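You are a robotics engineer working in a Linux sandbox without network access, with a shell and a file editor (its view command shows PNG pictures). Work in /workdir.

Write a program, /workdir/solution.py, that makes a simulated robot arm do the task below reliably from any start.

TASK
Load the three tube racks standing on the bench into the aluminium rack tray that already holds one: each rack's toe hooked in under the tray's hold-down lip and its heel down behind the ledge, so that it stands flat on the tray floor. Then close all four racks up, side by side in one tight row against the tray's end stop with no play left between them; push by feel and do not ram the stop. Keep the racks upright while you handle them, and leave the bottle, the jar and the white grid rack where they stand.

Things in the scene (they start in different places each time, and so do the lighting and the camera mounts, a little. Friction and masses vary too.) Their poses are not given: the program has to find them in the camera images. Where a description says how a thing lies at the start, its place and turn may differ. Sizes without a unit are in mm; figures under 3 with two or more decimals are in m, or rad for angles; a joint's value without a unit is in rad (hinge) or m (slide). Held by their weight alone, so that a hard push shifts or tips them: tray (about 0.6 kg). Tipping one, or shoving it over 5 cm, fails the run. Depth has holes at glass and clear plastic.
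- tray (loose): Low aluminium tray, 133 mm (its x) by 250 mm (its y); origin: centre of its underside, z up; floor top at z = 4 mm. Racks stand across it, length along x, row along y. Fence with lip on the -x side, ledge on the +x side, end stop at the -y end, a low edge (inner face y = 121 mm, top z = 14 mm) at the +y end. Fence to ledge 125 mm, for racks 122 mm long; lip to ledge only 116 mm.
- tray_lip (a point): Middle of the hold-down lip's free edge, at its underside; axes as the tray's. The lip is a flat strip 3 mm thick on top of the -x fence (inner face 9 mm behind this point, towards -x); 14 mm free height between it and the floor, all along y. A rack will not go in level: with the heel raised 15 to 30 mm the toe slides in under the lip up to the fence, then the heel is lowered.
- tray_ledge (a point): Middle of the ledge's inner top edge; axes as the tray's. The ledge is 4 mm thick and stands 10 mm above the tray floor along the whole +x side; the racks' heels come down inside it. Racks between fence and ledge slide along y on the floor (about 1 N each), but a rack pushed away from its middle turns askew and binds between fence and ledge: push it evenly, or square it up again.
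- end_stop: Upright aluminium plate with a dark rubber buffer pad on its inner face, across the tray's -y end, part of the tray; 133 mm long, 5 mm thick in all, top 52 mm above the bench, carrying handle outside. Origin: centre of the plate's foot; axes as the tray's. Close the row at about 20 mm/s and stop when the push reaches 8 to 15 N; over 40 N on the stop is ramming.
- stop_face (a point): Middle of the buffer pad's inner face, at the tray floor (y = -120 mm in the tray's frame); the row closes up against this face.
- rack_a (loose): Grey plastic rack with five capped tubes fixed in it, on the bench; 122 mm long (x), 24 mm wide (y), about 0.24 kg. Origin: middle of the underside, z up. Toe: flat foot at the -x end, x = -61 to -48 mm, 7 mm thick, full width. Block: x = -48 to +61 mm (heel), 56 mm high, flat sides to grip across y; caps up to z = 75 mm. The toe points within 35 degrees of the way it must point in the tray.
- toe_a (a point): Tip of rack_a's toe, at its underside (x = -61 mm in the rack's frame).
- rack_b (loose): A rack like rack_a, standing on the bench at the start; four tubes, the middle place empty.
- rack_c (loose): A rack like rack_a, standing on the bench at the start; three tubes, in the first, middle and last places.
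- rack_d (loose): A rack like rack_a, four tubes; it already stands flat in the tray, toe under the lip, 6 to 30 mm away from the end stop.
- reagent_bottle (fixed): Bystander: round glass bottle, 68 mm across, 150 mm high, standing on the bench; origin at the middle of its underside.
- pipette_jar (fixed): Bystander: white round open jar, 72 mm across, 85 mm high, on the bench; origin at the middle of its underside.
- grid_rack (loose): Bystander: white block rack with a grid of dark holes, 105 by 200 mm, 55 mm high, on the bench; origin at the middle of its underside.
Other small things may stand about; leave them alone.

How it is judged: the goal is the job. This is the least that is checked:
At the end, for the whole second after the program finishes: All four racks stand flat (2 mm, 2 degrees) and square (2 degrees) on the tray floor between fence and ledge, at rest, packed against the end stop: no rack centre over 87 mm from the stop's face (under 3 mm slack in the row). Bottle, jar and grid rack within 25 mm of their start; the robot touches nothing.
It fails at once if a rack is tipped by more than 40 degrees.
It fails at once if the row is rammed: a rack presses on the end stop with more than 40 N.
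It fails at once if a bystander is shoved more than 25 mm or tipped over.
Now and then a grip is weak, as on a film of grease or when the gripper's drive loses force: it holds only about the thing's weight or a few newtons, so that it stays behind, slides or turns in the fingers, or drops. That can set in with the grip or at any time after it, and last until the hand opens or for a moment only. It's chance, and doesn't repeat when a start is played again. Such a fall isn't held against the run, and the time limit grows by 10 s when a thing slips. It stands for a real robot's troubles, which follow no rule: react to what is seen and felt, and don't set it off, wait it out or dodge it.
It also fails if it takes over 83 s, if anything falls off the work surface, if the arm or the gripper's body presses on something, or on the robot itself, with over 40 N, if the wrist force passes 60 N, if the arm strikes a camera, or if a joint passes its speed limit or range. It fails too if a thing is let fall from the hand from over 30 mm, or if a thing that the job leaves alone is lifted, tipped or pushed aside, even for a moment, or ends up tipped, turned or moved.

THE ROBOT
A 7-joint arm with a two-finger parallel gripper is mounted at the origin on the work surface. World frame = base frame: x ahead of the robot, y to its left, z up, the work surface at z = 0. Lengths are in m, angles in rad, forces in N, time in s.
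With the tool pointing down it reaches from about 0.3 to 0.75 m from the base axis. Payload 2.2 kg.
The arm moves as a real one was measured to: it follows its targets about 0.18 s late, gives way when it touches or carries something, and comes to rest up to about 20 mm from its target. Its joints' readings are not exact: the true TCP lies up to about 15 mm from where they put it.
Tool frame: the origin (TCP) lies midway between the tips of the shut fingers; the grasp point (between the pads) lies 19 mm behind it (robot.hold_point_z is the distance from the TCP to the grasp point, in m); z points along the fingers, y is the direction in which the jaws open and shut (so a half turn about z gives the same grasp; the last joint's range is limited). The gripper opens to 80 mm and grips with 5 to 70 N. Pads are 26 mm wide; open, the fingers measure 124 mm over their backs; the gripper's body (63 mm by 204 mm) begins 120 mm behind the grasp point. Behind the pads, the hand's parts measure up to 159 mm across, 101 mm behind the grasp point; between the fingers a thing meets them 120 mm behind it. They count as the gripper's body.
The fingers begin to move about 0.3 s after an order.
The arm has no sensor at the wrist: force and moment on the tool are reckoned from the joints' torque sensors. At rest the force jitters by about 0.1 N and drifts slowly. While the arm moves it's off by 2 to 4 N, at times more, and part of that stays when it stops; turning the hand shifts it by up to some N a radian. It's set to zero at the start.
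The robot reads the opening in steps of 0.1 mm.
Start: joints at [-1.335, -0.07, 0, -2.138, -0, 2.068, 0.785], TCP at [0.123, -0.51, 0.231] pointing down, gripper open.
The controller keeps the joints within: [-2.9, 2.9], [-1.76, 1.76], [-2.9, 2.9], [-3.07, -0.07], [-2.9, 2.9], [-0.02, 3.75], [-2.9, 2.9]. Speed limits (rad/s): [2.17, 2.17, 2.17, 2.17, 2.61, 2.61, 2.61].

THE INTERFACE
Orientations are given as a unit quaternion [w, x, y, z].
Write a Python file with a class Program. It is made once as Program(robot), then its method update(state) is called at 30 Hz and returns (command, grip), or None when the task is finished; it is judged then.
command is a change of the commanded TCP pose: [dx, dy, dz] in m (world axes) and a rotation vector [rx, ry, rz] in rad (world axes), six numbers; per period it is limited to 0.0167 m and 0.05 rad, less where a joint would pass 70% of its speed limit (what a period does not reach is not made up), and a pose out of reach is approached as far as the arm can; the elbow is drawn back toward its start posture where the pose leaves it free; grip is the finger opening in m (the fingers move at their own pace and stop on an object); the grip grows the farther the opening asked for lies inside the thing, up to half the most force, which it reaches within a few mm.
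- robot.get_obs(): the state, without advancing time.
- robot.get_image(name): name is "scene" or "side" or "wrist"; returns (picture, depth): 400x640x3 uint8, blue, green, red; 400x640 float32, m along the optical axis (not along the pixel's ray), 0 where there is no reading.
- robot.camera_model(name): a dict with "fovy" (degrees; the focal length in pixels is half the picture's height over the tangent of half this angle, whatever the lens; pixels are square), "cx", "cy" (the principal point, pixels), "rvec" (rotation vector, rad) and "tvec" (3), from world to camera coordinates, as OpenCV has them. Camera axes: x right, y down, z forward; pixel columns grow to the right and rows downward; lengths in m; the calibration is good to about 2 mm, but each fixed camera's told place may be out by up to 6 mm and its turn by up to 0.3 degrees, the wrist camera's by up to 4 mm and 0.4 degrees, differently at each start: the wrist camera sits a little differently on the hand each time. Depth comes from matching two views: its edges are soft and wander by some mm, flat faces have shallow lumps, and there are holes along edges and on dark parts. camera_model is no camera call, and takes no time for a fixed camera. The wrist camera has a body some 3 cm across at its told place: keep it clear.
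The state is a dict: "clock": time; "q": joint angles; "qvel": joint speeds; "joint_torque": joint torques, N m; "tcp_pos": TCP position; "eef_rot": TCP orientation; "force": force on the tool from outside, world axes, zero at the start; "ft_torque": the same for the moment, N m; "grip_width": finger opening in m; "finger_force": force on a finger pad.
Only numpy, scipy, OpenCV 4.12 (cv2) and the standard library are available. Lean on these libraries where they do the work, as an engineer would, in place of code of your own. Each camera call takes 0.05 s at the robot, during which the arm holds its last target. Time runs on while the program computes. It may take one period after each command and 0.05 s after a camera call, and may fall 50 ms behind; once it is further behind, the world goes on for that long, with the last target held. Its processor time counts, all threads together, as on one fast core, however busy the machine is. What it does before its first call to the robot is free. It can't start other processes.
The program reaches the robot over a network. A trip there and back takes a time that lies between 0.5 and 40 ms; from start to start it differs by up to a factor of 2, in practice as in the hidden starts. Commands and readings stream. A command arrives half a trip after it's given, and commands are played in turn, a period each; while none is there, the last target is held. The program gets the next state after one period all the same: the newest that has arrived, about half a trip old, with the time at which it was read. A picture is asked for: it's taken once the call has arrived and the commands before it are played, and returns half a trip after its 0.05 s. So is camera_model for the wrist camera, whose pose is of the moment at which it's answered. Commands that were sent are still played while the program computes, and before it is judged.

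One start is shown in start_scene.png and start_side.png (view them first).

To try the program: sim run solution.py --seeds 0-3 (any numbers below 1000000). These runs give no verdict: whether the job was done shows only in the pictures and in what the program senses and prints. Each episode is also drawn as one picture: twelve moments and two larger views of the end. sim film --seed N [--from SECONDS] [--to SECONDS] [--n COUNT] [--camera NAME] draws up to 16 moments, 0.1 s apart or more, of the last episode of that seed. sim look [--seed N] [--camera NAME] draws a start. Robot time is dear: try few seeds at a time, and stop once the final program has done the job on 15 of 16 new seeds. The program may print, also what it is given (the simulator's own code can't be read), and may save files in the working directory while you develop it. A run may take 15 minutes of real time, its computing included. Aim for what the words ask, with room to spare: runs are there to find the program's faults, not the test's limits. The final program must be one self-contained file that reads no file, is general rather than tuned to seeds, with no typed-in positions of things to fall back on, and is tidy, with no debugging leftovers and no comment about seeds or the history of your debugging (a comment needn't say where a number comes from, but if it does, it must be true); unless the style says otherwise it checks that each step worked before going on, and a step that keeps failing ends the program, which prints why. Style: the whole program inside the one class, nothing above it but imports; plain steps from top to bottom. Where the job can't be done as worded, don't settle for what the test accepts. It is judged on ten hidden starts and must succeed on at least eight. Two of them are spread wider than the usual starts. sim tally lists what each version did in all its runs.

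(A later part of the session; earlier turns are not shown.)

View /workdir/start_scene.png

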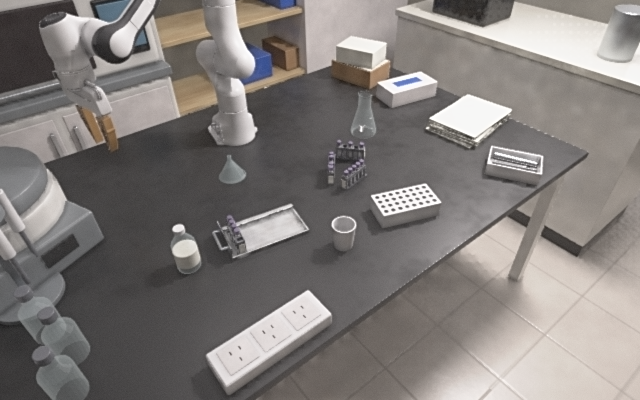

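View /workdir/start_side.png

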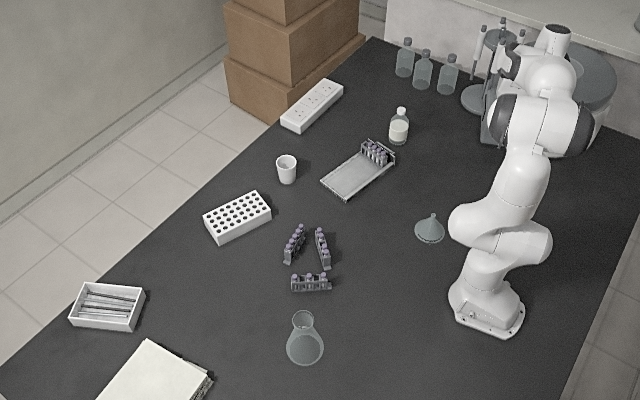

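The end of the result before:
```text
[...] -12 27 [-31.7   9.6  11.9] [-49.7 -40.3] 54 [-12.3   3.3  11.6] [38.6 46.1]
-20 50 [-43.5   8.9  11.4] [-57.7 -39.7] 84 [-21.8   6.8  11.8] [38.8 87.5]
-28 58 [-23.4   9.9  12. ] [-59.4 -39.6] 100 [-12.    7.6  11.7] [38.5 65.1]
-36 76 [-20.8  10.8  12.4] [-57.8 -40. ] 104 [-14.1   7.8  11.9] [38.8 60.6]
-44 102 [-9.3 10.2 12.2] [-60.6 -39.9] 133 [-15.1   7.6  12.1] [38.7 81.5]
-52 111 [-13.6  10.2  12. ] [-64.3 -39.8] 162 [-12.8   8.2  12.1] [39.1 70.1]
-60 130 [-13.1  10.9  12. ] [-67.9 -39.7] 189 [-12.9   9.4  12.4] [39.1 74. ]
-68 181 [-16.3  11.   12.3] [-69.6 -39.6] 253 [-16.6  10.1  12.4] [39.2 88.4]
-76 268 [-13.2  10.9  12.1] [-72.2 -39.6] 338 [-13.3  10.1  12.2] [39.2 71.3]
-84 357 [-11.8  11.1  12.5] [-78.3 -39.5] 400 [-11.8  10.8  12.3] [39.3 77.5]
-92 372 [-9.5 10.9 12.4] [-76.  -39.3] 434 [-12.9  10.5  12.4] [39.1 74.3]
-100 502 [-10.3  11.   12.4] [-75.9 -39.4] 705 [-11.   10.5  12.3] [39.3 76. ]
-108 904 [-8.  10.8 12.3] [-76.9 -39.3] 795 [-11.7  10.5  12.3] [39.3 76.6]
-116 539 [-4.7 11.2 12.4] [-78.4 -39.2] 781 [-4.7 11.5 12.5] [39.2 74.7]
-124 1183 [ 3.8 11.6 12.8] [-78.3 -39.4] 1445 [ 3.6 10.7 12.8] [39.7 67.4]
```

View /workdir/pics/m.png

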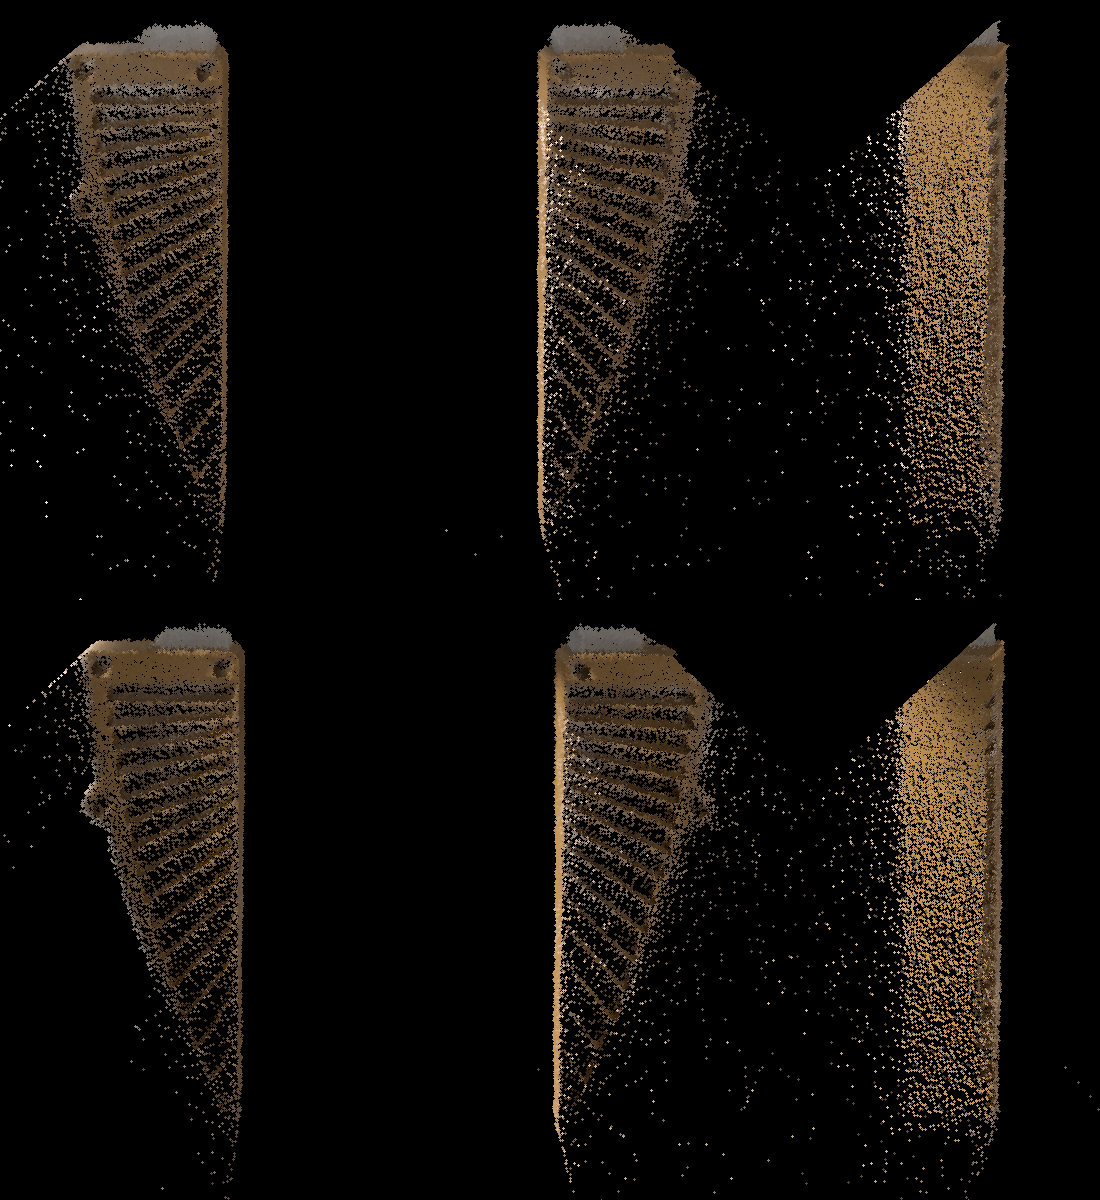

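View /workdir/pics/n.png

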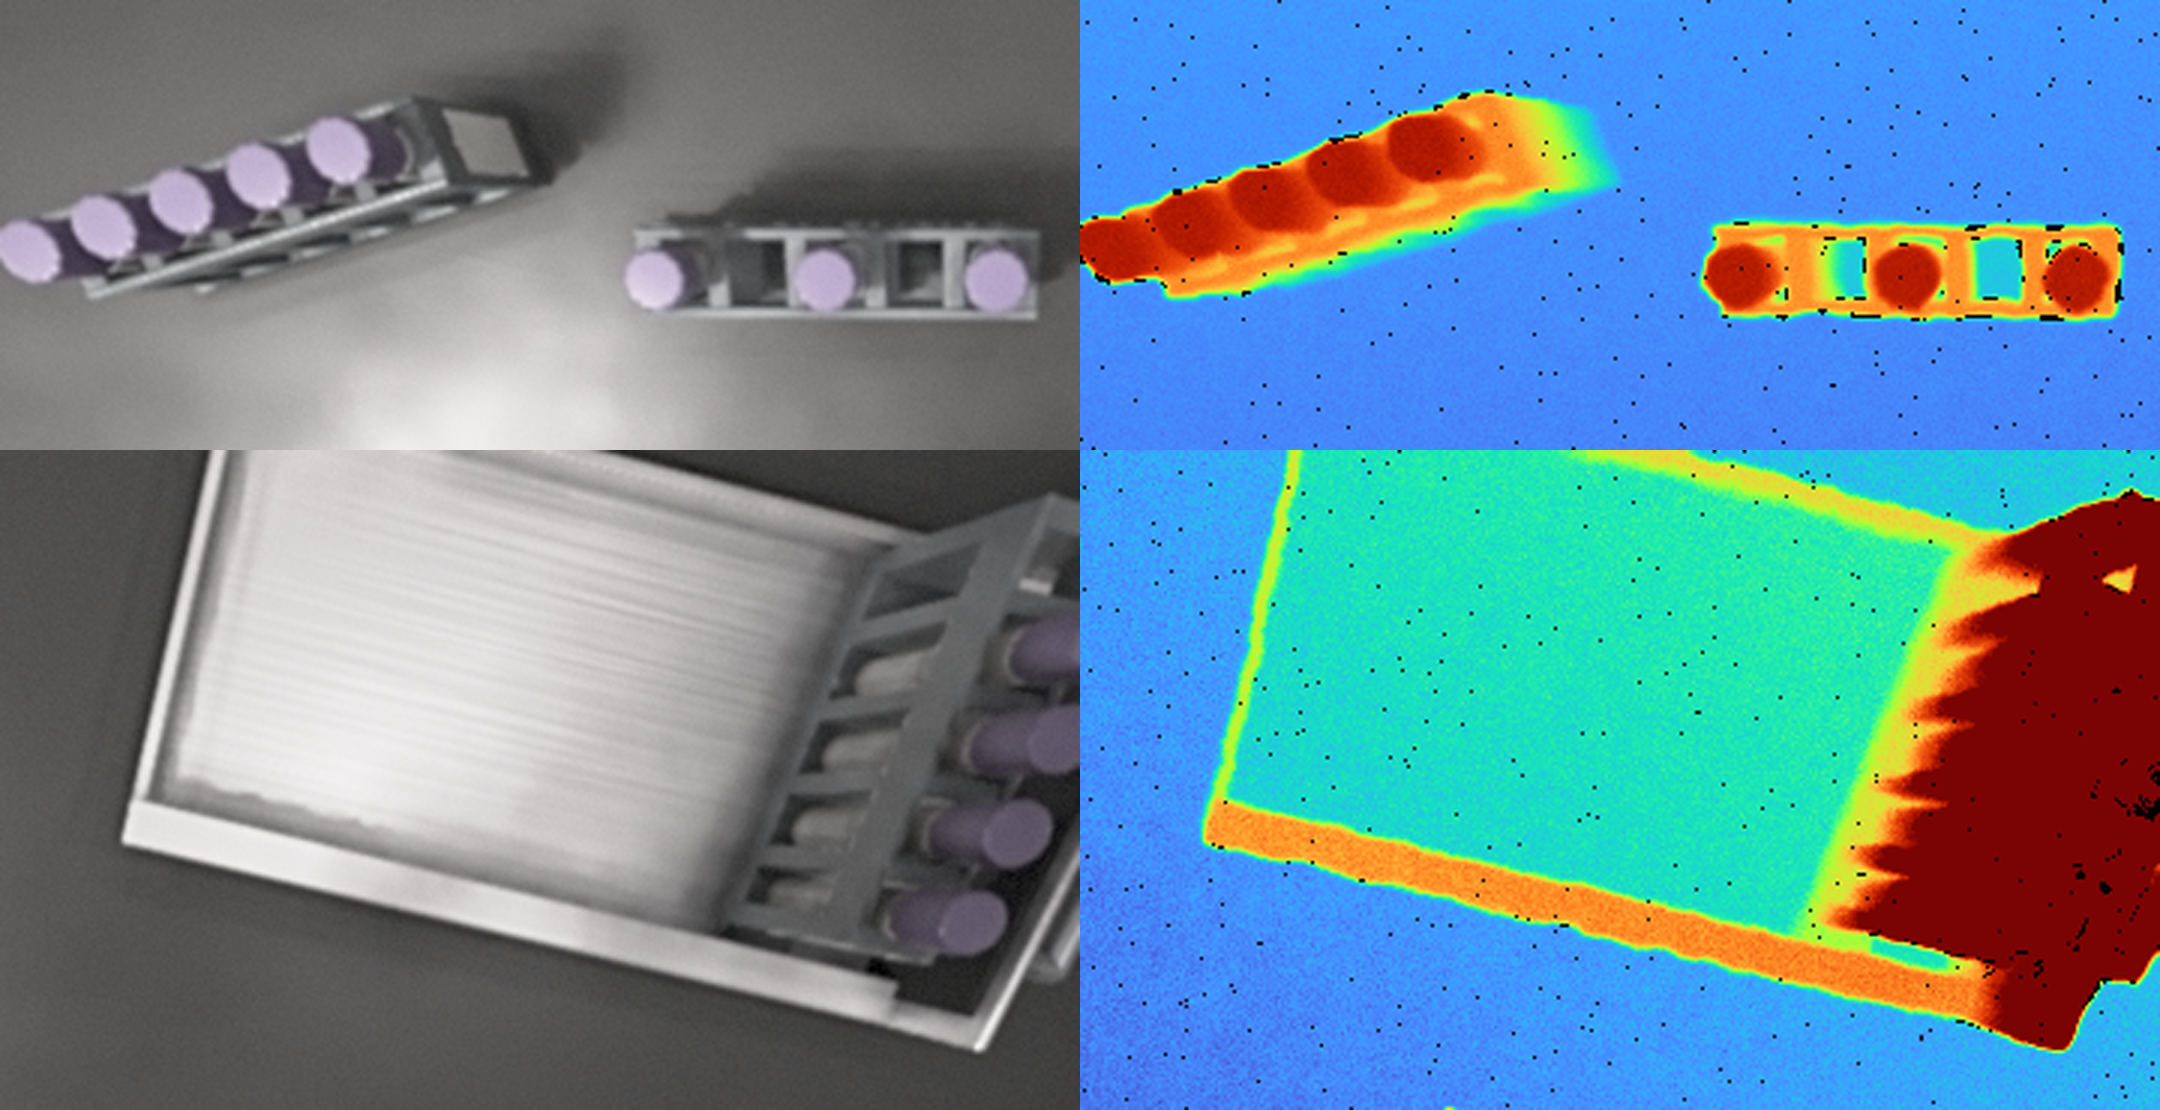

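```bash
cd /workdir; cat > probe2.py <<'E'
import numpy as np, pickle, time, os
from scipy.spatial.transform import Rotation as Rot
class Program:
    def __init__(s, robot):
        s.r=robot; s.g=s.run(); s.log=[]; s.kp=s.ki=0; s.I=np.zeros(6); s.hist=[]; s.tag=''
    def update(s, st):
        s.st=st
        try: next(s.g)
        except StopIteration:
            pickle.dump(s.log,open('data/ctl.pkl','wb')); return None
        s.hist.append((s.p,s.R)); pd,Rd=s.hist[max(0,len(s.hist)-7)]
        Rm=Rot.from_quat(st['eef_rot'],scalar_first=True)
        e=np.r_[pd-st['tcp_pos'],(Rd*Rm.inv()).as_rotvec()]
        s.I+=s.ki*e/30
        off=s.I+s.kp*e
        pc=s.p+off[:3]; Rc=Rot.from_rotvec(off[3:])*s.R
        c=np.r_[pc-s.pc,(Rc*s.Rc.inv()).as_rotvec()]; s.pc,s.Rc=pc,Rc
        s.log.append((dict(st),s.p.copy(),s.R.as_quat(),pc,Rc.as_quat(),e,s.tag))
        return c,0.04
    def move(s,p,R,T,hold=25):
        p0,R0=s.p.copy(),s.R; n=int(T*30); rv=(R*R0.inv()).as_rotvec()
        for i in range(1,n+1):
            u=i/n; u=u*u*(3-2*u)
            s.p=p0+(np.array(p)-p0)*u; s.R=Rot.from_rotvec(rv*u)*R0
            yield
        for i in range(hold): yield
    def run(s):
        s.p=np.array(s.st['tcp_pos']); s.R=Rot.from_quat(s.st['eef_rot'],scalar_first=True); s.pc,s.Rc=s.p,s.R
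        R=Rot.from_matrix([[1,0,0],[0,-1,0],[0,0,-1]]); Rt=Rot.from_rotvec([0,-0.18,0])*R
        yield from s.move([0.5,-0.1,0.22],R,2.0)
        for s.kp,s.ki in ((0,0),(0,3),(0.7,4),(1.3,6)):
            s.tag=(s.kp,s.ki)
            yield from s.move([0.5,0.1,0.22],Rot.from_rotvec([0,0,1])*R,1.3,15)
            yield from s.move([0.5,-0.1,0.22],Rt,1.3)
            yield from s.move([0.5,-0.1,0.15],Rt,0.8)
            yield from s.move([0.485,-0.1,0.15],Rt,0.6)
            yield from s.move([0.489,-0.1,0.138],R,0.9)
E
sim run probe2.py --seeds 2; cat > plot.py <<'E'
import numpy as np,cv2
def plot(panels,t,fn,W=1800,H=260):
    out=[]
    for name,Y,lim in panels:
        im=np.full((H,W,3),255,np.uint8); Y=np.asarray(Y).reshape(len(t),-1); X=(t-t[0])/(t[-1]-t[0])*(W-1)
        for v in np.linspace(lim[0],lim[1],11):
            y=int(H-1-(v-lim[0])/(lim[1]-lim[0])*(H-1)); cv2.line(im,(0,y),(W,y),(215,)*3); cv2.putText(im,'%g'%round(v,2),(0,y),0,.35,(0,0,0))
        for s in range(int(t[0])+1,int(t[-1])+1):
            x=int((s-t[0])/(t[-1]-t[0])*(W-1)); cv2.line(im,(x,0),(x,H),(225,)*3); cv2.putText(im,str(s),(x,H-3),0,.35,(0,0,0))
        for k in range(Y.shape[1]):
            cv2.polylines(im,[np.c_[X,np.clip(H-1-(Y[:,k]-lim[0])/(lim[1]-lim[0])*(H-1),-5,H+5)].astype(np.int32)],False,[(0,0,255),(0,160,0),(255,0,0),(0,0,0)][k%4],1,cv2.LINE_AA)
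        cv2.putText(im,name,(40,15),0,.5,(0,0,0)); im[-1]=0; out.append(im)
    cv2.imwrite(fn,np.vstack(out))
E
python3 - <<'E'
import pickle,numpy as np
from plot import plot
L=pickle.load(open('data/ctl.pkl','rb')); t=np.array([l[0]['clock'] for l in L]); e=np.array([l[5] for l in L]); p=np.array([l[1] for l in L])
plot([('ref',(p-[.5,-.1,.2])*1000,(-100,100)),('e mm',e[:,:3]*1000,(-10,10)),('e deg',np.degrees(e[:,3:]),(-2.5,2.5)),('F',[l[0]['force'] for l in L],(-10,10))],t,'pics/m.png')
E
```

View /workdir/pics/m.png

```text
seed 2: ran (39.07 s)
  peaks (forces smoothed over 0.04 s; joint_speed as a share of its limit): {'wrist_N': 2.49, 'joint_speed': 0.33}
seed 2 drawn, picture: /workdir/pics/film_3_2.png
1 run
```

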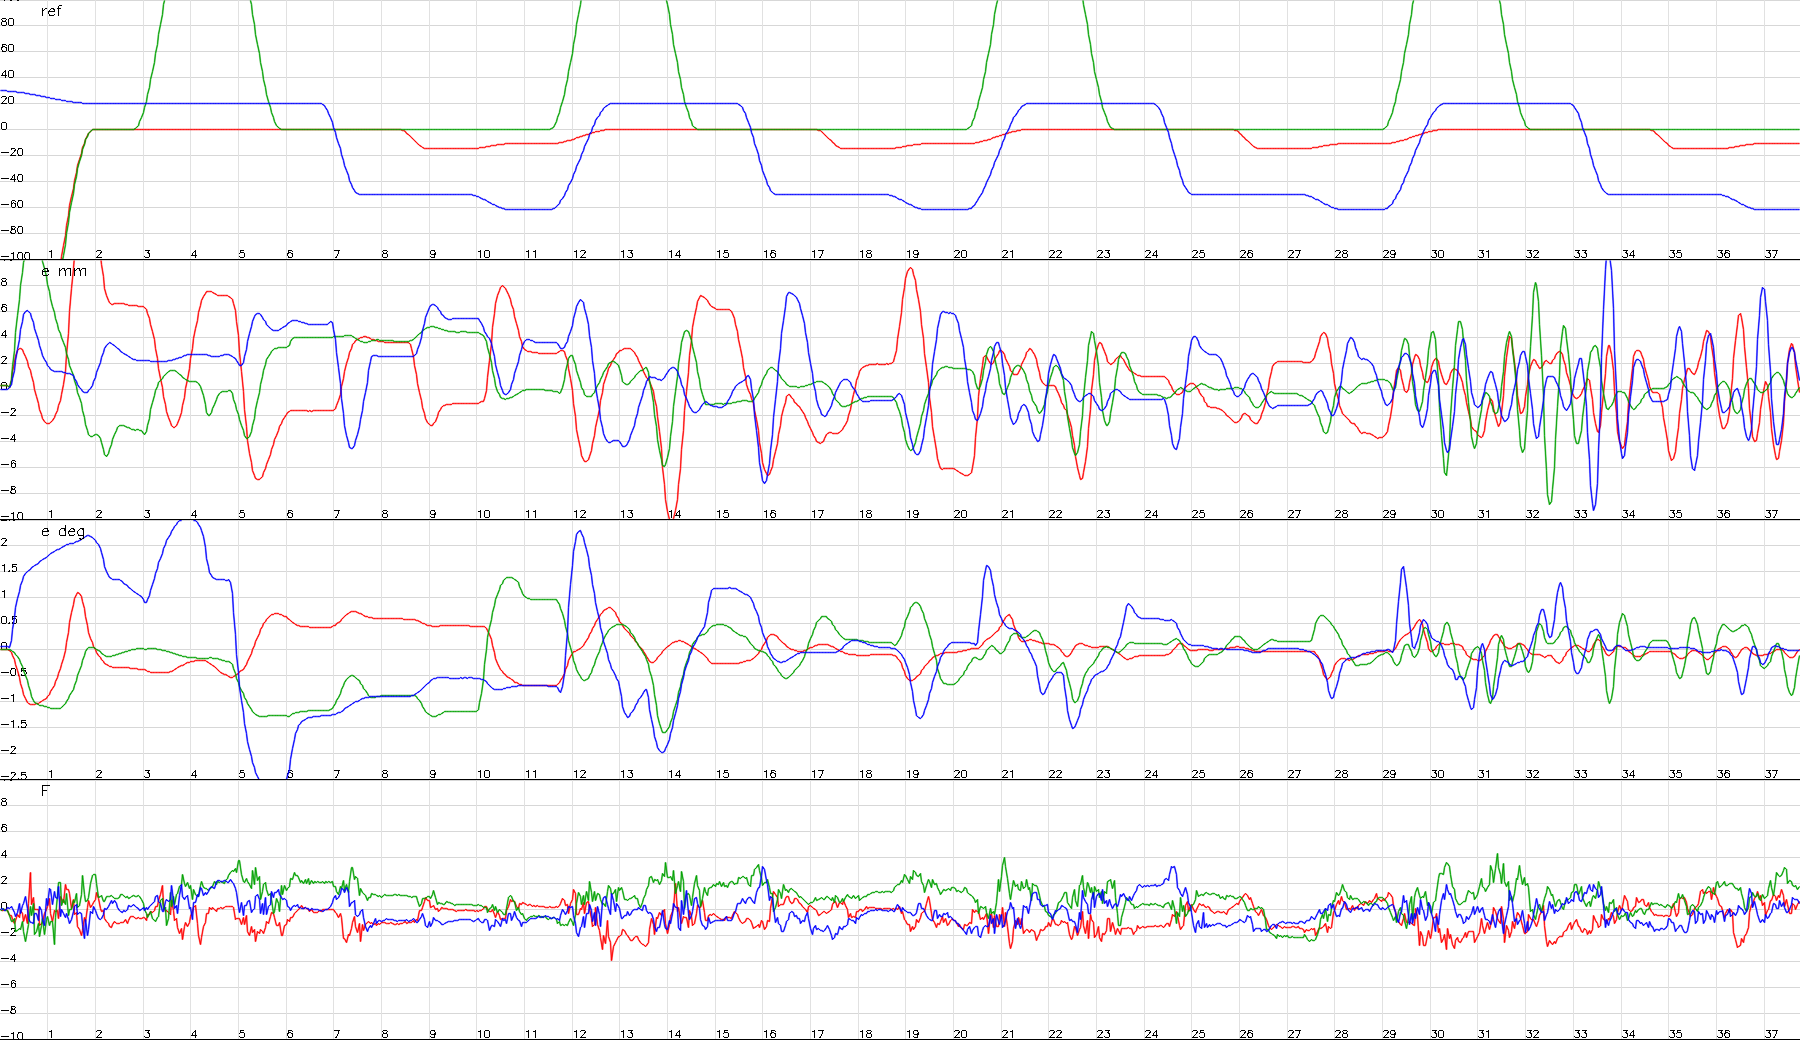

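```bash
cd /workdir; cat > kin.py <<'E'
import numpy as np
from scipy.spatial.transform import Rotation as Rot
DH=[(0,.333,0),(0,0,-np.pi/2),(0,.316,np.pi/2),(.0825,0,np.pi/2),(-.0825,.384,-np.pi/2),(0,0,np.pi/2),(.088,0,np.pi/2)]
def frames(q):
    T=np.eye(4); F=[]
    for (a,d,al),t in zip(DH,q):
        ca,sa,c,s=np.cos(al),np.sin(al),np.cos(t),np.sin(t)
        T=T@np.array([[c,-s,0,a],[s*ca,c*ca,-sa,-sa*d],[s*sa,c*sa,ca,ca*d],[0,0,0,1]]); F.append(T)
    return np.array(F)
TOOL=np.eye(4)
def fk(q):
    F=frames(q); T=F[-1]@TOOL; z=F[:,:3,2]
    return T,np.vstack([np.cross(z,T[:3,3]-F[:,:3,3]).T,z.T])
import pickle
L=pickle.load(open('data/ctl.pkl','rb')); st=L[0][0]
X=np.eye(4); X[:3,:3]=Rot.from_quat(st['eef_rot'],scalar_first=True).as_matrix(); X[:3,3]=st['tcp_pos']
TOOL=np.linalg.inv(frames(st['q'])[-1])@X
E
python3 - <<'E'
from kin import *
from plot import plot
np.set_printoptions(suppress=True,linewidth=200,precision=4)
print(TOOL); print(max(np.linalg.norm(fk(l[0]['q'])[0][:3,3]-l[0]['tcp_pos']) for l in L))
t=np.array([l[0]['clock'] for l in L]); q=np.array([l[0]['q'] for l in L]); q0=np.array([-1.335, -0.07, 0, -2.138, -0, 2.068, 0.785])
print(np.unique(np.round(np.diff(t),3),return_counts=True))
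qd=[]
for i,l in enumerate(L):
    x=q[min(i+6,len(L)-1)].copy()
    for k in range(4):
        T,J=fk(x); x+=np.linalg.pinv(J)@np.r_[l[3]-T[:3,3],(Rot.from_quat(l[4])*Rot.from_matrix(T[:3,:3]).inv()).as_rotvec()]
    qd.append(x)
qd=np.array(qd); np.savez('data/qd.npz',t=t,q=q,qd=qd)
v=np.array([l[0]['qvel'] for l in L]); n=880
plot([(f'j{j+1}',np.c_[(qd-q)[:n,j]*1000-v[:n,j]*190,v[:n,j]*100],(-40,40)) for j in range(7)],t[:n],'pics/m.png',H=200)
E
```

View /workdir/pics/m.png

```text
[[ 0.7074  0.7068 -0.     -0.    ]
 [-0.7068  0.7074 -0.     -0.    ]
 [ 0.      0.      1.      0.3123]
 [ 0.      0.      0.      1.    ]]
7.3656938935438e-16
(array([0.033]), array([1132]))
```

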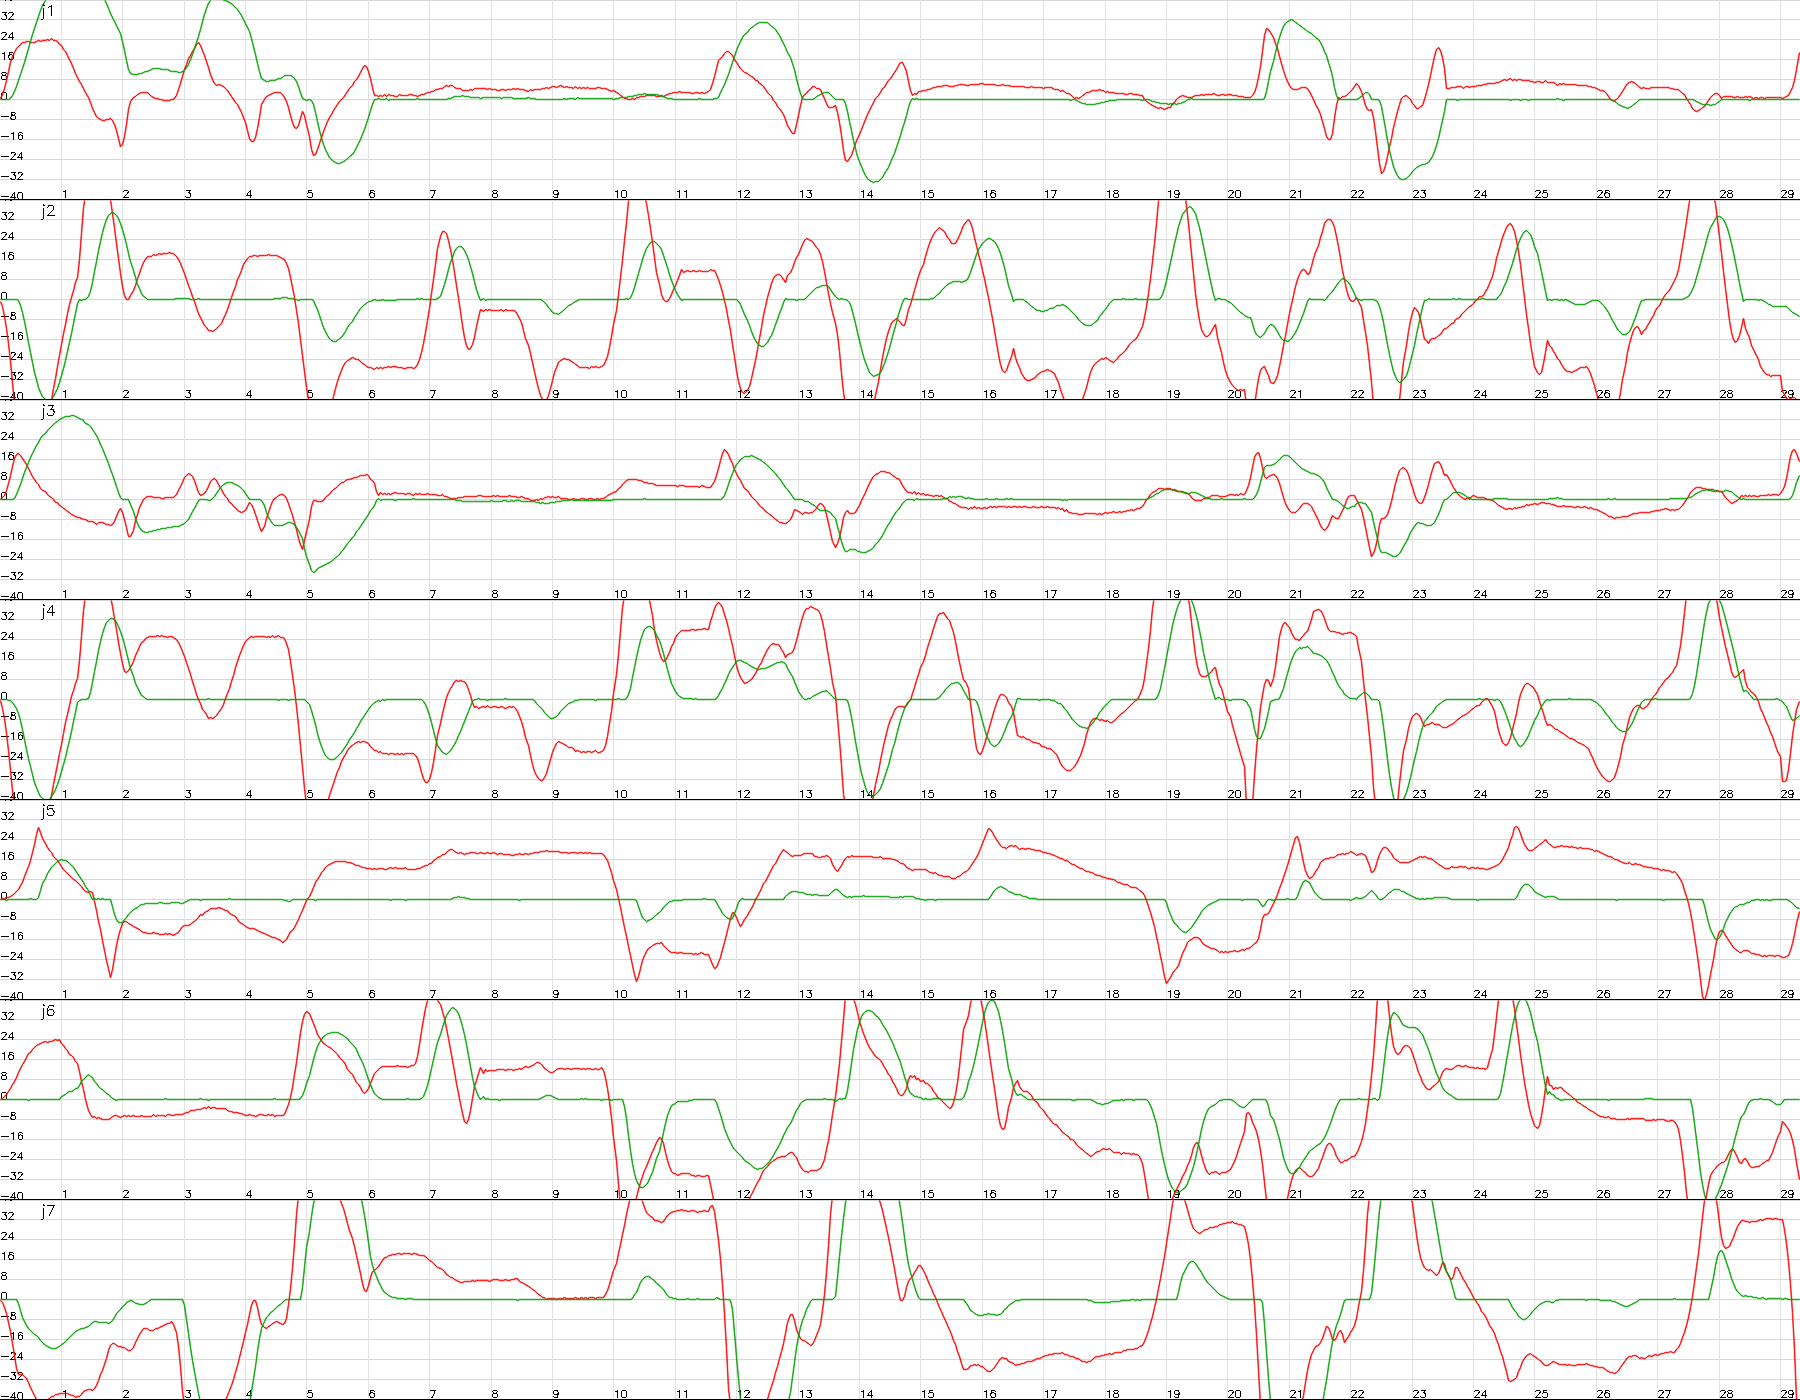

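```bash
cd /workdir; cat > fit.py <<'E'
from kin import *
from plot import plot
from scipy.optimize import least_squares
from scipy.signal import savgol_filter
np.set_printoptions(suppress=True,linewidth=200,precision=3)
D=np.load('data/qd.npz'); t,q,qd=D['t'],D['q'],D['qd']; v=savgol_filter(np.array([l[0]['qvel'] for l in L]),5,2,axis=0); a=np.gradient(v,t,axis=0)
Fs=np.array([frames(x) for x in q])
def jac(off):
    p=Fs[:,-1,:3,3]+off*Fs[:,-1,:3,2]; z=Fs[:,:,:3,2]
    return np.cross(z,p[:,None]-Fs[:,:,:3,3]).transpose(0,2,1), z.transpose(0,2,1)
def mass(m):
    M=np.zeros((len(q),7,7)); z=Fs[:,:,:3,2]
    for k,mk,off in ((3,m[0],0),(4,m[1],0),(6,m[2],0.12)):
        p=Fs[:,k,:3,3]+off*Fs[:,k,:3,2]; J=np.cross(z,p[:,None]-Fs[:,:,:3,3]); J[:,k+1:]=0; M+=mk*J@J.transpose(0,2,1)
    return M+np.eye(7)*m[3]
def tau(x):
    Kq=x[:7]; Dq=x[7:14]; kx,kr,dx,dr,off,dl=x[14:20]
    Jv,Jw=jac(off); A=Jv.transpose(0,2,1)@Jv; B=Jw.transpose(0,2,1)@Jw
    e=np.array([np.interp(t-dl,t,qd[:,j]) for j in range(7)]).T-q
    return np.einsum('nij,nj->ni',np.diag(Kq)+kx*A+kr*B,e)-np.einsum('nij,nj->ni',np.diag(Dq)+dx*A+dr*B,v)-np.einsum('nij,nj->ni',mass(x[20:24]),a)
x0=np.r_[40,30,50,25,35,25,10,4,6,5,5,3,2,1,750,15,37,2,0.107,0.06,5,4,3,0.1,[0.5]*7,[0]*7]
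mv=abs(v)>0.015; mv[:200,[0,2]]=False
def res(x):
    r=(tau(x)-x[24:31]*np.sign(v)-x[31:38])*mv
    return np.r_[r.ravel(),(x[:7]-x0[:7])/x0[:7]*30]
s=least_squares(res,x0,loss='soft_l1',f_scale=.1,x_scale=np.abs(x0)+.1); x=s.x
print(x[:7],x[7:14],x[14:20],x[20:24],x[24:31],x[31:],sep='\n'); r=res(x)[:-7].reshape(-1,7); print(np.sqrt((r**2).sum(0)/mv.sum(0))); np.save('data/x.npy',x)
T=tau(x)
plot([(f'j{j+1}',np.c_[T[:,j],v[:,j]*5],(-2,2)) for j in range(7)],t,'pics/m.png',H=200)
E
python3 fit.py
```

View /workdir/pics/m.png

```text
[39.863 22.773 49.93  18.747 34.94  24.76   9.993]
[5.351 4.423 7.374 4.058 3.609 2.365 0.864]
[202.733   8.541  15.432   1.221   0.107   0.103]
[3.694 2.338 0.794 0.045]
[0.248 0.747 0.098 0.603 0.707 0.544 0.393]
[ 0.18  -0.577  0.153  0.442 -0.004 -0.109  0.031]
[0.132 0.067 0.176 0.069 0.067 0.061 0.041]
```

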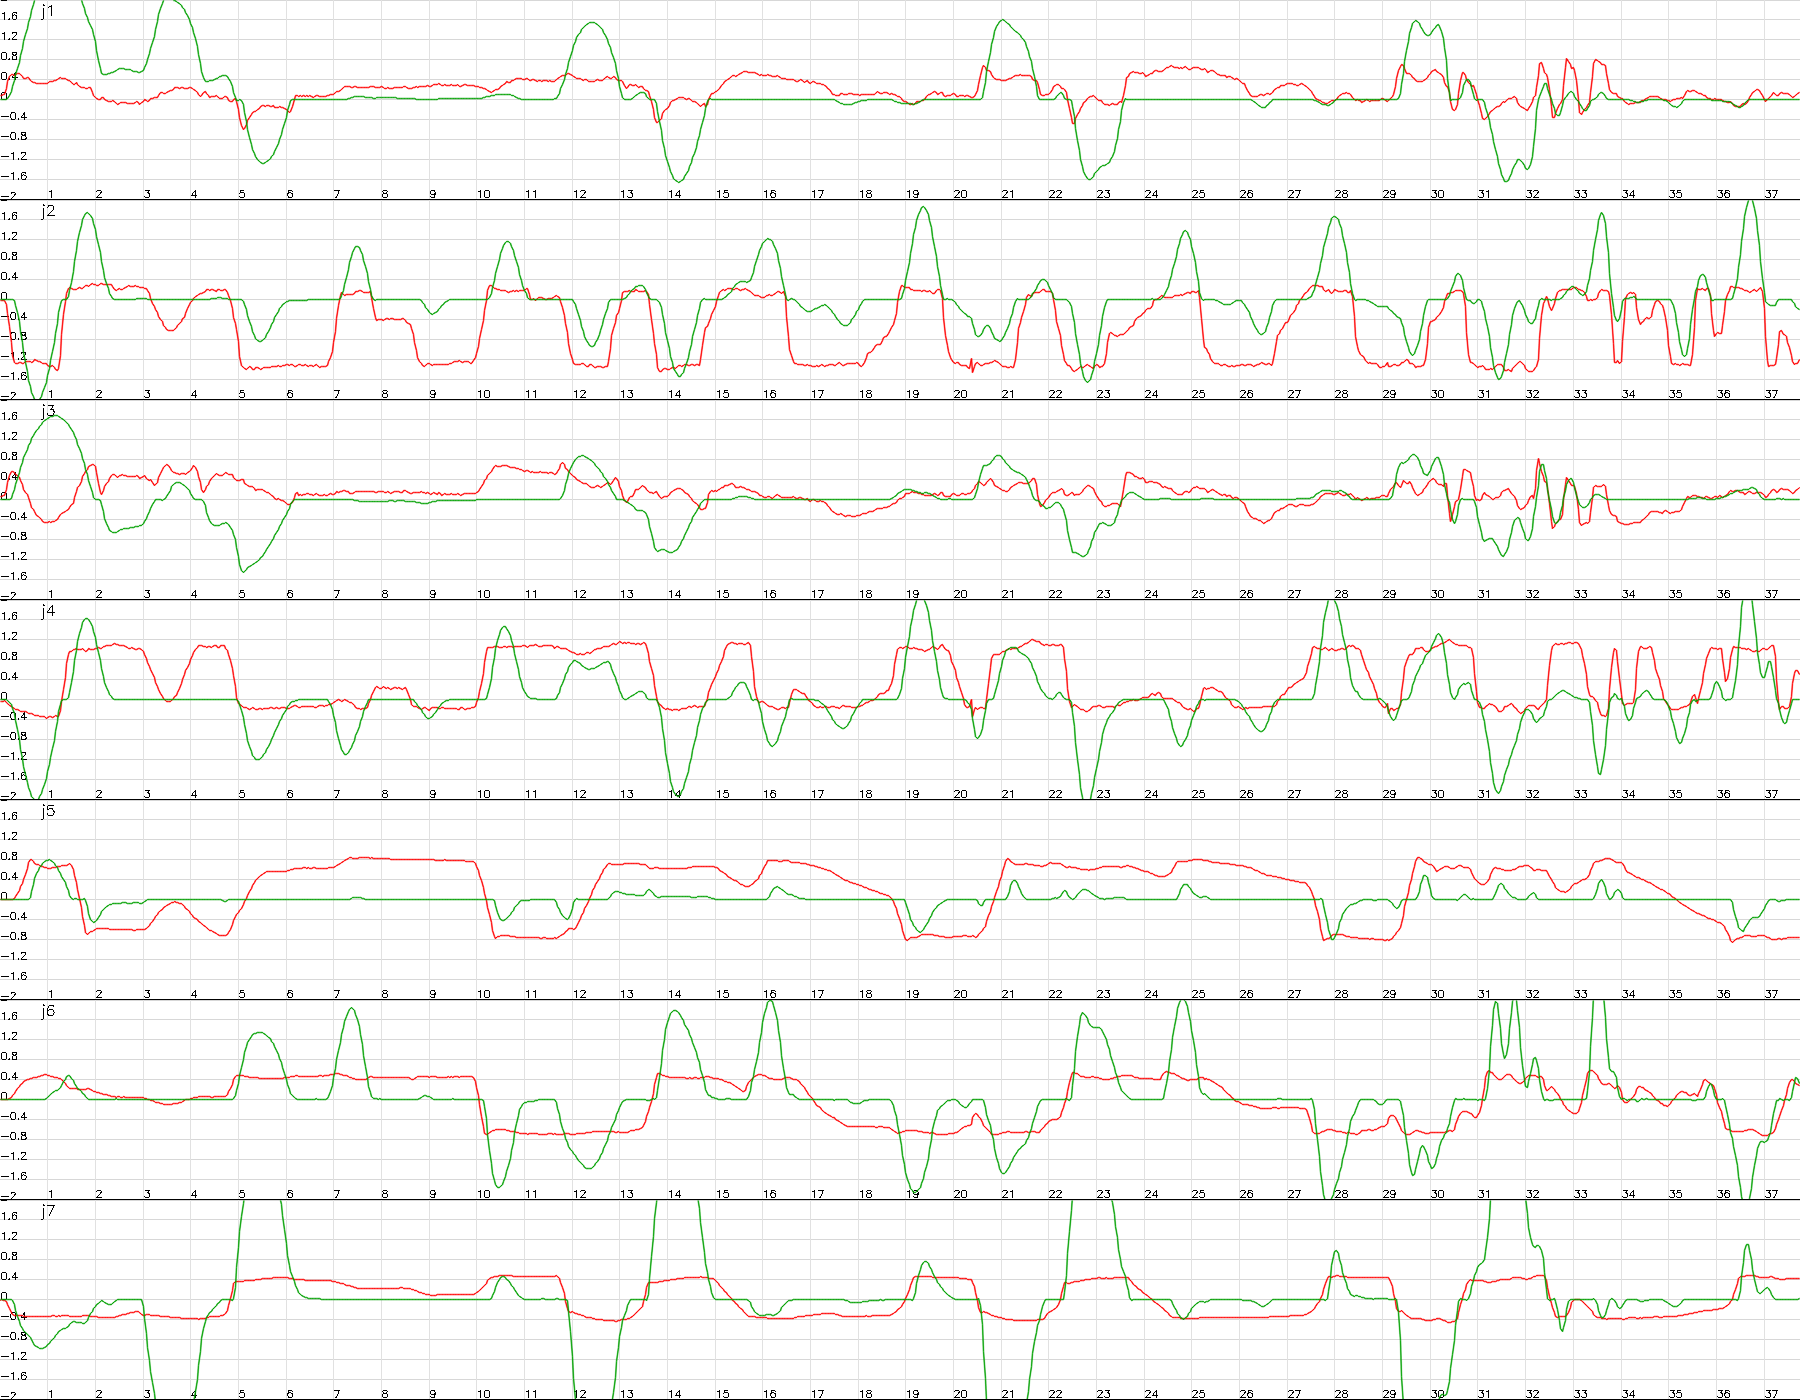

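```bash
cd /workdir; cat > fit2.py <<'E'
exec(open('fit.py').read().split('def res')[0])
print(np.c_[t,q][::30])
for name,fix in (('q2',{1:30}),('droid',{**dict(enumerate([40,30,50,25,35,25,10]))}),('droid400',{**dict(enumerate([40,30,50,25,35,25,10])),14:400,15:15})):
    free=[i for i in range(len(x0)) if i not in fix]
    def full(y):
        x=x0.copy(); x[free]=y
        for k,val in fix.items(): x[k]=val
        return x
    def res(y):
        x=full(y); r=(tau(x)-x[24:31]*np.sign(v)-x[31:38])*mv
        return np.r_[(r/x[:7]*x0[:7]*[.4,1,.4,1,1,1,1]).ravel(),(x[:7]-x0[:7])/x0[:7]*.5]
    s=least_squares(res,x0[free],loss='soft_l1',f_scale=.1,x_scale=np.abs(x0[free])+.1); x=full(s.x)
    print(name,s.cost,x[:7],x[7:14],x[14:20],x[20:24],x[24:31],x[31:],sep='\n'); r=res(s.x)[:-7].reshape(-1,7); print(np.sqrt((r**2).sum(0)/mv.sum(0))); np.save(f'data/x_{name}.npy',x)
E
python3 fit2.py
```

```text
[[ 0.    -1.335 -0.07   0.    -2.141 -0.     2.068  0.785]
 [ 1.    -1.098 -0.266  0.156 -2.358  0.04   2.068  0.682]
 [ 2.    -0.62  -0.172  0.391 -2.268  0.076  2.108  0.575]
 [ 3.    -0.5   -0.127  0.295 -2.232  0.051  2.108  0.568]
 [ 4.    -0.177 -0.127  0.31  -2.232  0.05   2.108  0.07 ]
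 [ 5.    -0.07  -0.125  0.234 -2.232  0.049  2.111 -0.022]
 [ 6.    -0.239 -0.212  0.028 -2.383  0.049  2.323  0.482]
 [ 7.    -0.242 -0.214  0.023 -2.39   0.049  2.334  0.512]
 [ 8.    -0.235 -0.128  0.019 -2.491  0.052  2.525  0.512]
 [ 9.    -0.231 -0.133  0.01  -2.505  0.052  2.527  0.512]
 [10.    -0.228 -0.148  0.006 -2.52   0.052  2.528  0.512]
 [11.    -0.216 -0.041  0.006 -2.378  0.023  2.352  0.547]
 [12.    -0.187 -0.039  0.023 -2.349  0.003  2.308  0.538]
 [13.     0.059 -0.125  0.138 -2.22   0.007  2.103 -0.034]
 [14.     0.034 -0.119  0.047 -2.234  0.027  2.14   0.113]
 [15.    -0.164 -0.268 -0.051 -2.435  0.038  2.351  0.568]
 [16.    -0.164 -0.199 -0.047 -2.418  0.038  2.395  0.554]
 [17.    -0.164 -0.122 -0.047 -2.491  0.057  2.547  0.528]
 [18.    -0.171 -0.181 -0.047 -2.548  0.057  2.544  0.525]
 [19.    -0.176 -0.18  -0.04  -2.537  0.057  2.502  0.522]
 [20.    -0.181  0.007 -0.021 -2.318 -0.002  2.314  0.587]
 [21.    -0.103 -0.093  0.052 -2.345 -0.004  2.251  0.38 ]
 [22.     0.075 -0.101  0.12  -2.205  0.013  2.099 -0.039]
 [23.    -0.044 -0.226 -0.013 -2.364  0.032  2.241  0.295]
 [24.    -0.162 -0.247 -0.051 -2.413  0.036  2.344  0.56 ]
 [25.    -0.162 -0.144 -0.05  -2.484  0.05   2.51   0.537]
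 [26.    -0.162 -0.129 -0.048 -2.491  0.055  2.542  0.531]
 [27.    -0.171 -0.185 -0.048 -2.549  0.055  2.542  0.523]
 [28.    -0.178 -0.092 -0.033 -2.426  0.027  2.402  0.541]
 [29.    -0.178 -0.017 -0.023 -2.332 -0.     2.313  0.583]
 [30.    -0.026 -0.118  0.085 -2.297  0.013  2.182  0.171]
 [31.     0.085 -0.096  0.114 -2.193  0.016  2.099 -0.033]
 [32.    -0.113 -0.232 -0.039 -2.396  0.033  2.312  0.474]
 [33.    -0.161 -0.244 -0.047 -2.414  0.037  2.349  0.549]
 [34.    -0.164 -0.136 -0.046 -2.488  0.057  2.539  0.532]
 [35.    -0.167 -0.135 -0.046 -2.497  0.058  2.539  0.528]
 [36.    -0.175 -0.174 -0.044 -2.545  0.058  2.548  0.521]
 [37.    -0.185 -0.016 -0.018 -2.355  0.002  2.338  0.577]]
q2
4.71530423600509
[64.612 30.    91.542 23.623 29.362 20.121 10.018]
[ 8.66   5.988 13.023  5.129  2.758  1.621  0.935]
[296.283  11.792  23.006   1.566   0.108   0.103]
[5.592 2.382 1.556 0.045]
[0.361 1.022 0.153 0.826 0.643 0.468 0.449]
[ 0.268 -0.819  0.221  0.636  0.009 -0.032  0.035]
[0.063 0.084 0.071 0.083 0.041 0.033 0.025]
droid
5.388797466580765
[40. 30. 50. 25. 35. 25. 10.]
[6.042 6.033 8.871 5.414 3.35  2.198 0.879]
[307.824  12.498  24.404   1.699   0.106   0.102]
[5.674 2.629 1.505 0.051]
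[0.337 1.042 0.128 0.859 0.752 0.567 0.46 ]
[ 0.242 -0.845  0.206  0.663  0.005 -0.067  0.038]
[0.071 0.086 0.094 0.08  0.046 0.039 0.029]
droid400
6.223263293356789
[40. 30. 50. 25. 35. 25. 10.]
[5.335 6.235 8.158 5.458 2.929 2.083 0.858]
[400.     15.     34.888   2.      0.102   0.103]
[6.572 2.944 2.083 0.044]
[0.429 1.167 0.159 0.975 0.79  0.574 0.501]
[ 0.296 -1.037  0.245  0.834  0.003 -0.031  0.043]
[0.076 0.1   0.11  0.09  0.043 0.037 0.021]
```

```bash
cd /workdir; cat > armsim.py <<'E'
from kin import *
from plot import plot
import sys
np.set_printoptions(suppress=True,linewidth=200,precision=2)
q0=np.array([-1.335, -0.07, 0, -2.138, -0, 2.068, 0.785])
def model(x,q):
    F=frames(q); z=F[:,:3,2]
    def J(k,off):
        j=np.cross(z,F[k,:3,3]+off*F[k,:3,2]-F[:,:3,3]); j[k+1:]=0; return j@j.T
    A=J(6,.107); B=z@z.T
    return np.diag(x[:7])+x[14]*A+x[15]*B, np.diag(x[7:14])+x[16]*A+x[17]*B, x[20]*J(3,0)+x[21]*J(4,0)+x[22]*J(6,.12)+x[23]*np.eye(7)
def diff(A,B): return np.r_[A[:3,3]-B[:3,3],Rot.from_matrix(A[:3,:3]@B[:3,:3].T).as_rotvec()]
def add(A,d):
    T=A.copy(); T[:3,3]+=d[:3]; T[:3,:3]=Rot.from_rotvec(d[3:]).as_matrix()@A[:3,:3]; return T
class Arm:
    def __init__(s,x,delay): s.x=x; s.q=np.array([-.16,-.25,-.05,-2.41,.036,2.34,.56]); s.v=np.zeros(7); s.qd=s.q.copy(); s.X=fk(s.q)[0]; s.h=[s.qd.copy()]*6; s.delay=delay; s.fr=np.zeros(7)
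    def step(s,c):
        s.X=add(s.X,c)
        for k in range(3):
            T,J=fk(s.qd); P=np.linalg.pinv(J); s.qd=s.qd+P@diff(s.X,T)
            if k==0:
                n=(np.eye(7)-P@J)@(q0-s.qd)*0; n=(np.eye(7)-P@J)[:,2]*-s.qd[2]; s.qd+=n*min(.2,.0035/(abs(n).max()+1e-9))
        s.h.append(s.qd.copy()); K,D,M=model(s.x,s.q); n=10; h=1/30/n; A=np.linalg.inv(M+h*D)
        for i in range(n):
            u=len(s.h)-1+(i+.5)/n-s.delay*30; a=int(u); qd=s.h[a]+(s.h[min(a+1,len(s.h)-1)]-s.h[a])*(u-a)
            v=A@(M@s.v+h*(K@(qd-s.q)-s.x[31:38]+s.fr))
            for it in range(4):
                for j in range(7):
                    f=np.clip(s.fr[j]-v[j]/(h*A[j,j]),-s.x[24+j],s.x[24+j]); v+=h*A[:,j]*(f-s.fr[j]); s.fr[j]=f
            s.v=v; s.q=s.q+h*v
def pose(p,yaw=0,pitch=0):
    T=np.eye(4); T[:3,:3]=Rot.from_euler('ZYX',[yaw,pitch,np.pi]).as_matrix(); T[:3,3]=p; return T
def run(truth,delay,kp,ki,lam,v0,g,ff=1,fn=None):
    arm=Arm(np.load(f'data/x_{truth}.npy'),delay); x=np.load('data/x_droid.npy'); X=fk(arm.q)[0]; C=X.copy(); ref=[X]*5; fine=[0]*5; ends=[]
    for G,T,hold,f in ((pose([.55,.2,.14],1),1.6,10,0),(pose([.553,.202,.02],1.01),1.,12,1),(pose([.55,.2,.12],1),.8,0,0),(pose([.5,-.1,.12],0,-.18),1.8,0,0),(pose([.5,-.1,.07],0,-.18),.6,12,0),(pose([.503,-.098,.04],0.01,-.18),.6,8,1),(pose([.485,-.098,.04],0.01,-.18),.6,8,1),(pose([.489,-.098,.028],0.01),.9,15,1)):
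        S=ref[-1]; n=int(T*30); d=diff(G,S)
        for i in range(1,n+1+hold): u=min(i/n,1); ref.append(add(S,d*(u-np.sin(2*np.pi*u)/(2*np.pi)*0)) if 0 else add(S,d*u**3*(10-15*u+6*u*u))); fine.append(f)
        if hold: ends.append(len(ref)-6)
    I=np.zeros(6); s=np.zeros(7); E=[]
    for k in range(5,len(ref)):
        T,J=fk(arm.q); P=np.linalg.pinv(J); K,D,M=model(x,arm.q)
        v=diff(ref[k],ref[k-1])*30; a=(v-diff(ref[k-1],ref[k-2])*30)*30; e=diff(ref[k-4],T); E.append(e)
        want=P@(v+lam*e)
        s+=np.clip(np.clip(want/v0,-1,1)-s,-.7,.7)
        tau=g*x[24:31]*s+x[31:38]+ff*(D@P@v+M@P@a)
        I+=ki*np.clip(e,-np.r_[[.003]*3,[.01]*3],np.r_[[.003]*3,[.01]*3])/30
        G=add(ref[k],J@np.linalg.solve(K,tau)+kp*e+I); c=diff(G,C); c/=max(1,np.linalg.norm(c[:3])/.0165,abs(P@c).max()/.045); C=add(C,c); arm.step(c)
    E=np.array(E); m=np.array(fine[5:])>0
    if fn: plot([('e',E[:,:3]*1000,(-10,10)),('r',np.degrees(E[:,3:]),(-2,2))],np.arange(len(E))/30,fn)
    return np.r_[np.sqrt((E[m,:3]**2).sum(1).mean())*1000,np.linalg.norm(E[m,:3],axis=1).max()*1000,np.linalg.norm(E[ends,:3],axis=1).mean()*1000,np.degrees(np.linalg.norm(E[ends,3:],axis=1)).mean()]
def job(p): return p,run('q2',.1,*p),run('droid400',.125,*p)
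if __name__=='__main__':
    import itertools,multiprocessing as mp
    print(job((.7,4,0,1,0,0)))
    R=mp.Pool(4).map(job,list(itertools.product((0,.4),(0.7,2),(1.5,4),(.01,.03),(.8,.95))))
    for r in sorted(R,key=lambda r:r[1][0]+r[2][0]): print(*r)
E
OMP_NUM_THREADS=1 python3 armsim.py
```

```text
((0.7, 4, 0, 1, 0, 0), array([ 8.37, 19.66,  6.55,  0.58]), array([ 9.93, 23.91,  7.71,  0.63]))
(0.4, 0.7, 4, 0.01, 0.8) [2.13 5.98 1.47 0.19] [1.36 2.78 1.14 0.16]
(0.4, 2, 4, 0.01, 0.8) [2.12 5.46 1.53 0.22] [1.41 2.95 1.18 0.17]
(0.4, 2, 4, 0.01, 0.95) [2.2  5.93 1.47 0.21] [1.39 2.8  1.24 0.14]
(0.4, 0.7, 4, 0.01, 0.95) [2.25 6.5  1.39 0.17] [1.38 3.07 1.36 0.15]
(0.4, 0.7, 1.5, 0.01, 0.95) [2.33 6.34 1.53 0.22] [1.49 3.12 1.39 0.14]
(0.4, 2, 4, 0.03, 0.8) [2.24 5.55 1.61 0.25] [1.6  3.06 1.22 0.19]
(0.4, 2, 4, 0.03, 0.95) [2.31 6.13 1.67 0.24] [1.56 2.73 1.56 0.17]
(0.4, 0.7, 4, 0.03, 0.8) [2.33 6.13 1.77 0.25] [1.53 2.68 1.26 0.19]
(0.4, 2, 1.5, 0.01, 0.95) [2.27 5.88 1.5  0.21] [1.6  3.05 1.64 0.16]
(0.4, 2, 1.5, 0.01, 0.8) [2.29 5.72 1.52 0.23] [1.61 3.19 1.16 0.17]
(0.4, 0.7, 1.5, 0.01, 0.8) [2.36 6.12 1.66 0.26] [1.55 3.23 1.21 0.18]
(0.4, 0.7, 4, 0.03, 0.95) [2.39 6.47 1.68 0.23] [1.58 3.12 1.56 0.18]
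(0, 0.7, 4, 0.01, 0.8) [2.48 6.77 1.73 0.24] [1.59 2.86 1.27 0.19]
(0.4, 2, 1.5, 0.03, 0.95) [2.48 6.54 1.86 0.28] [1.62 2.85 1.35 0.19]
(0, 0.7, 4, 0.01, 0.95) [2.62 7.33 1.74 0.21] [1.53 3.4  1.33 0.14]
(0, 2, 4, 0.01, 0.95) [2.77 7.52 2.16 0.3 ] [1.45 3.01 1.4  0.18]
(0.4, 0.7, 1.5, 0.03, 0.95) [2.53 6.72 1.92 0.28] [1.72 3.13 1.6  0.2 ]
(0.4, 0.7, 1.5, 0.03, 0.8) [2.5  6.33 2.02 0.32] [1.77 3.   1.55 0.22]
(0, 2, 4, 0.01, 0.8) [2.68 7.09 2.12 0.29] [1.65 2.87 1.53 0.21]
(0.4, 2, 1.5, 0.03, 0.8) [2.52 6.07 2.03 0.3 ] [1.85 3.26 1.52 0.21]
(0, 0.7, 4, 0.03, 0.8) [2.79 6.88 2.27 0.32] [1.87 3.03 1.81 0.23]
(0, 2, 4, 0.03, 0.8) [2.81 6.96 2.47 0.36] [1.86 3.63 1.72 0.23]
(0, 0.7, 1.5, 0.01, 0.8) [2.85 7.18 2.12 0.3 ] [1.85 3.57 1.58 0.22]
(0, 2, 1.5, 0.01, 0.8) [2.88 7.18 2.38 0.33] [1.85 3.57 1.61 0.23]
(0, 0.7, 1.5, 0.01, 0.95) [2.92 7.5  2.22 0.25] [1.83 3.73 1.69 0.19]
(0, 2, 1.5, 0.03, 0.95) [3.   7.62 2.55 0.42] [1.77 4.04 1.85 0.26]
(0, 2, 4, 0.03, 0.95) [2.93 7.59 2.4  0.35] [1.85 3.6  2.12 0.25]
(0, 0.7, 4, 0.03, 0.95) [2.91 7.4  2.36 0.3 ] [1.93 3.42 2.03 0.22]
(0, 2, 1.5, 0.01, 0.95) [3.05 7.9  2.27 0.32] [1.88 3.57 1.98 0.22]
(0, 0.7, 1.5, 0.03, 0.8) [2.96 7.07 2.42 0.38] [2.01 3.55 1.93 0.29]
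(0, 2, 1.5, 0.03, 0.8) [3.01 6.92 2.81 0.45] [2.17 3.88 2.19 0.31]
(0, 0.7, 1.5, 0.03, 0.95) [3.16 7.7  2.5  0.33] [2.08 3.53 2.11 0.24]
```

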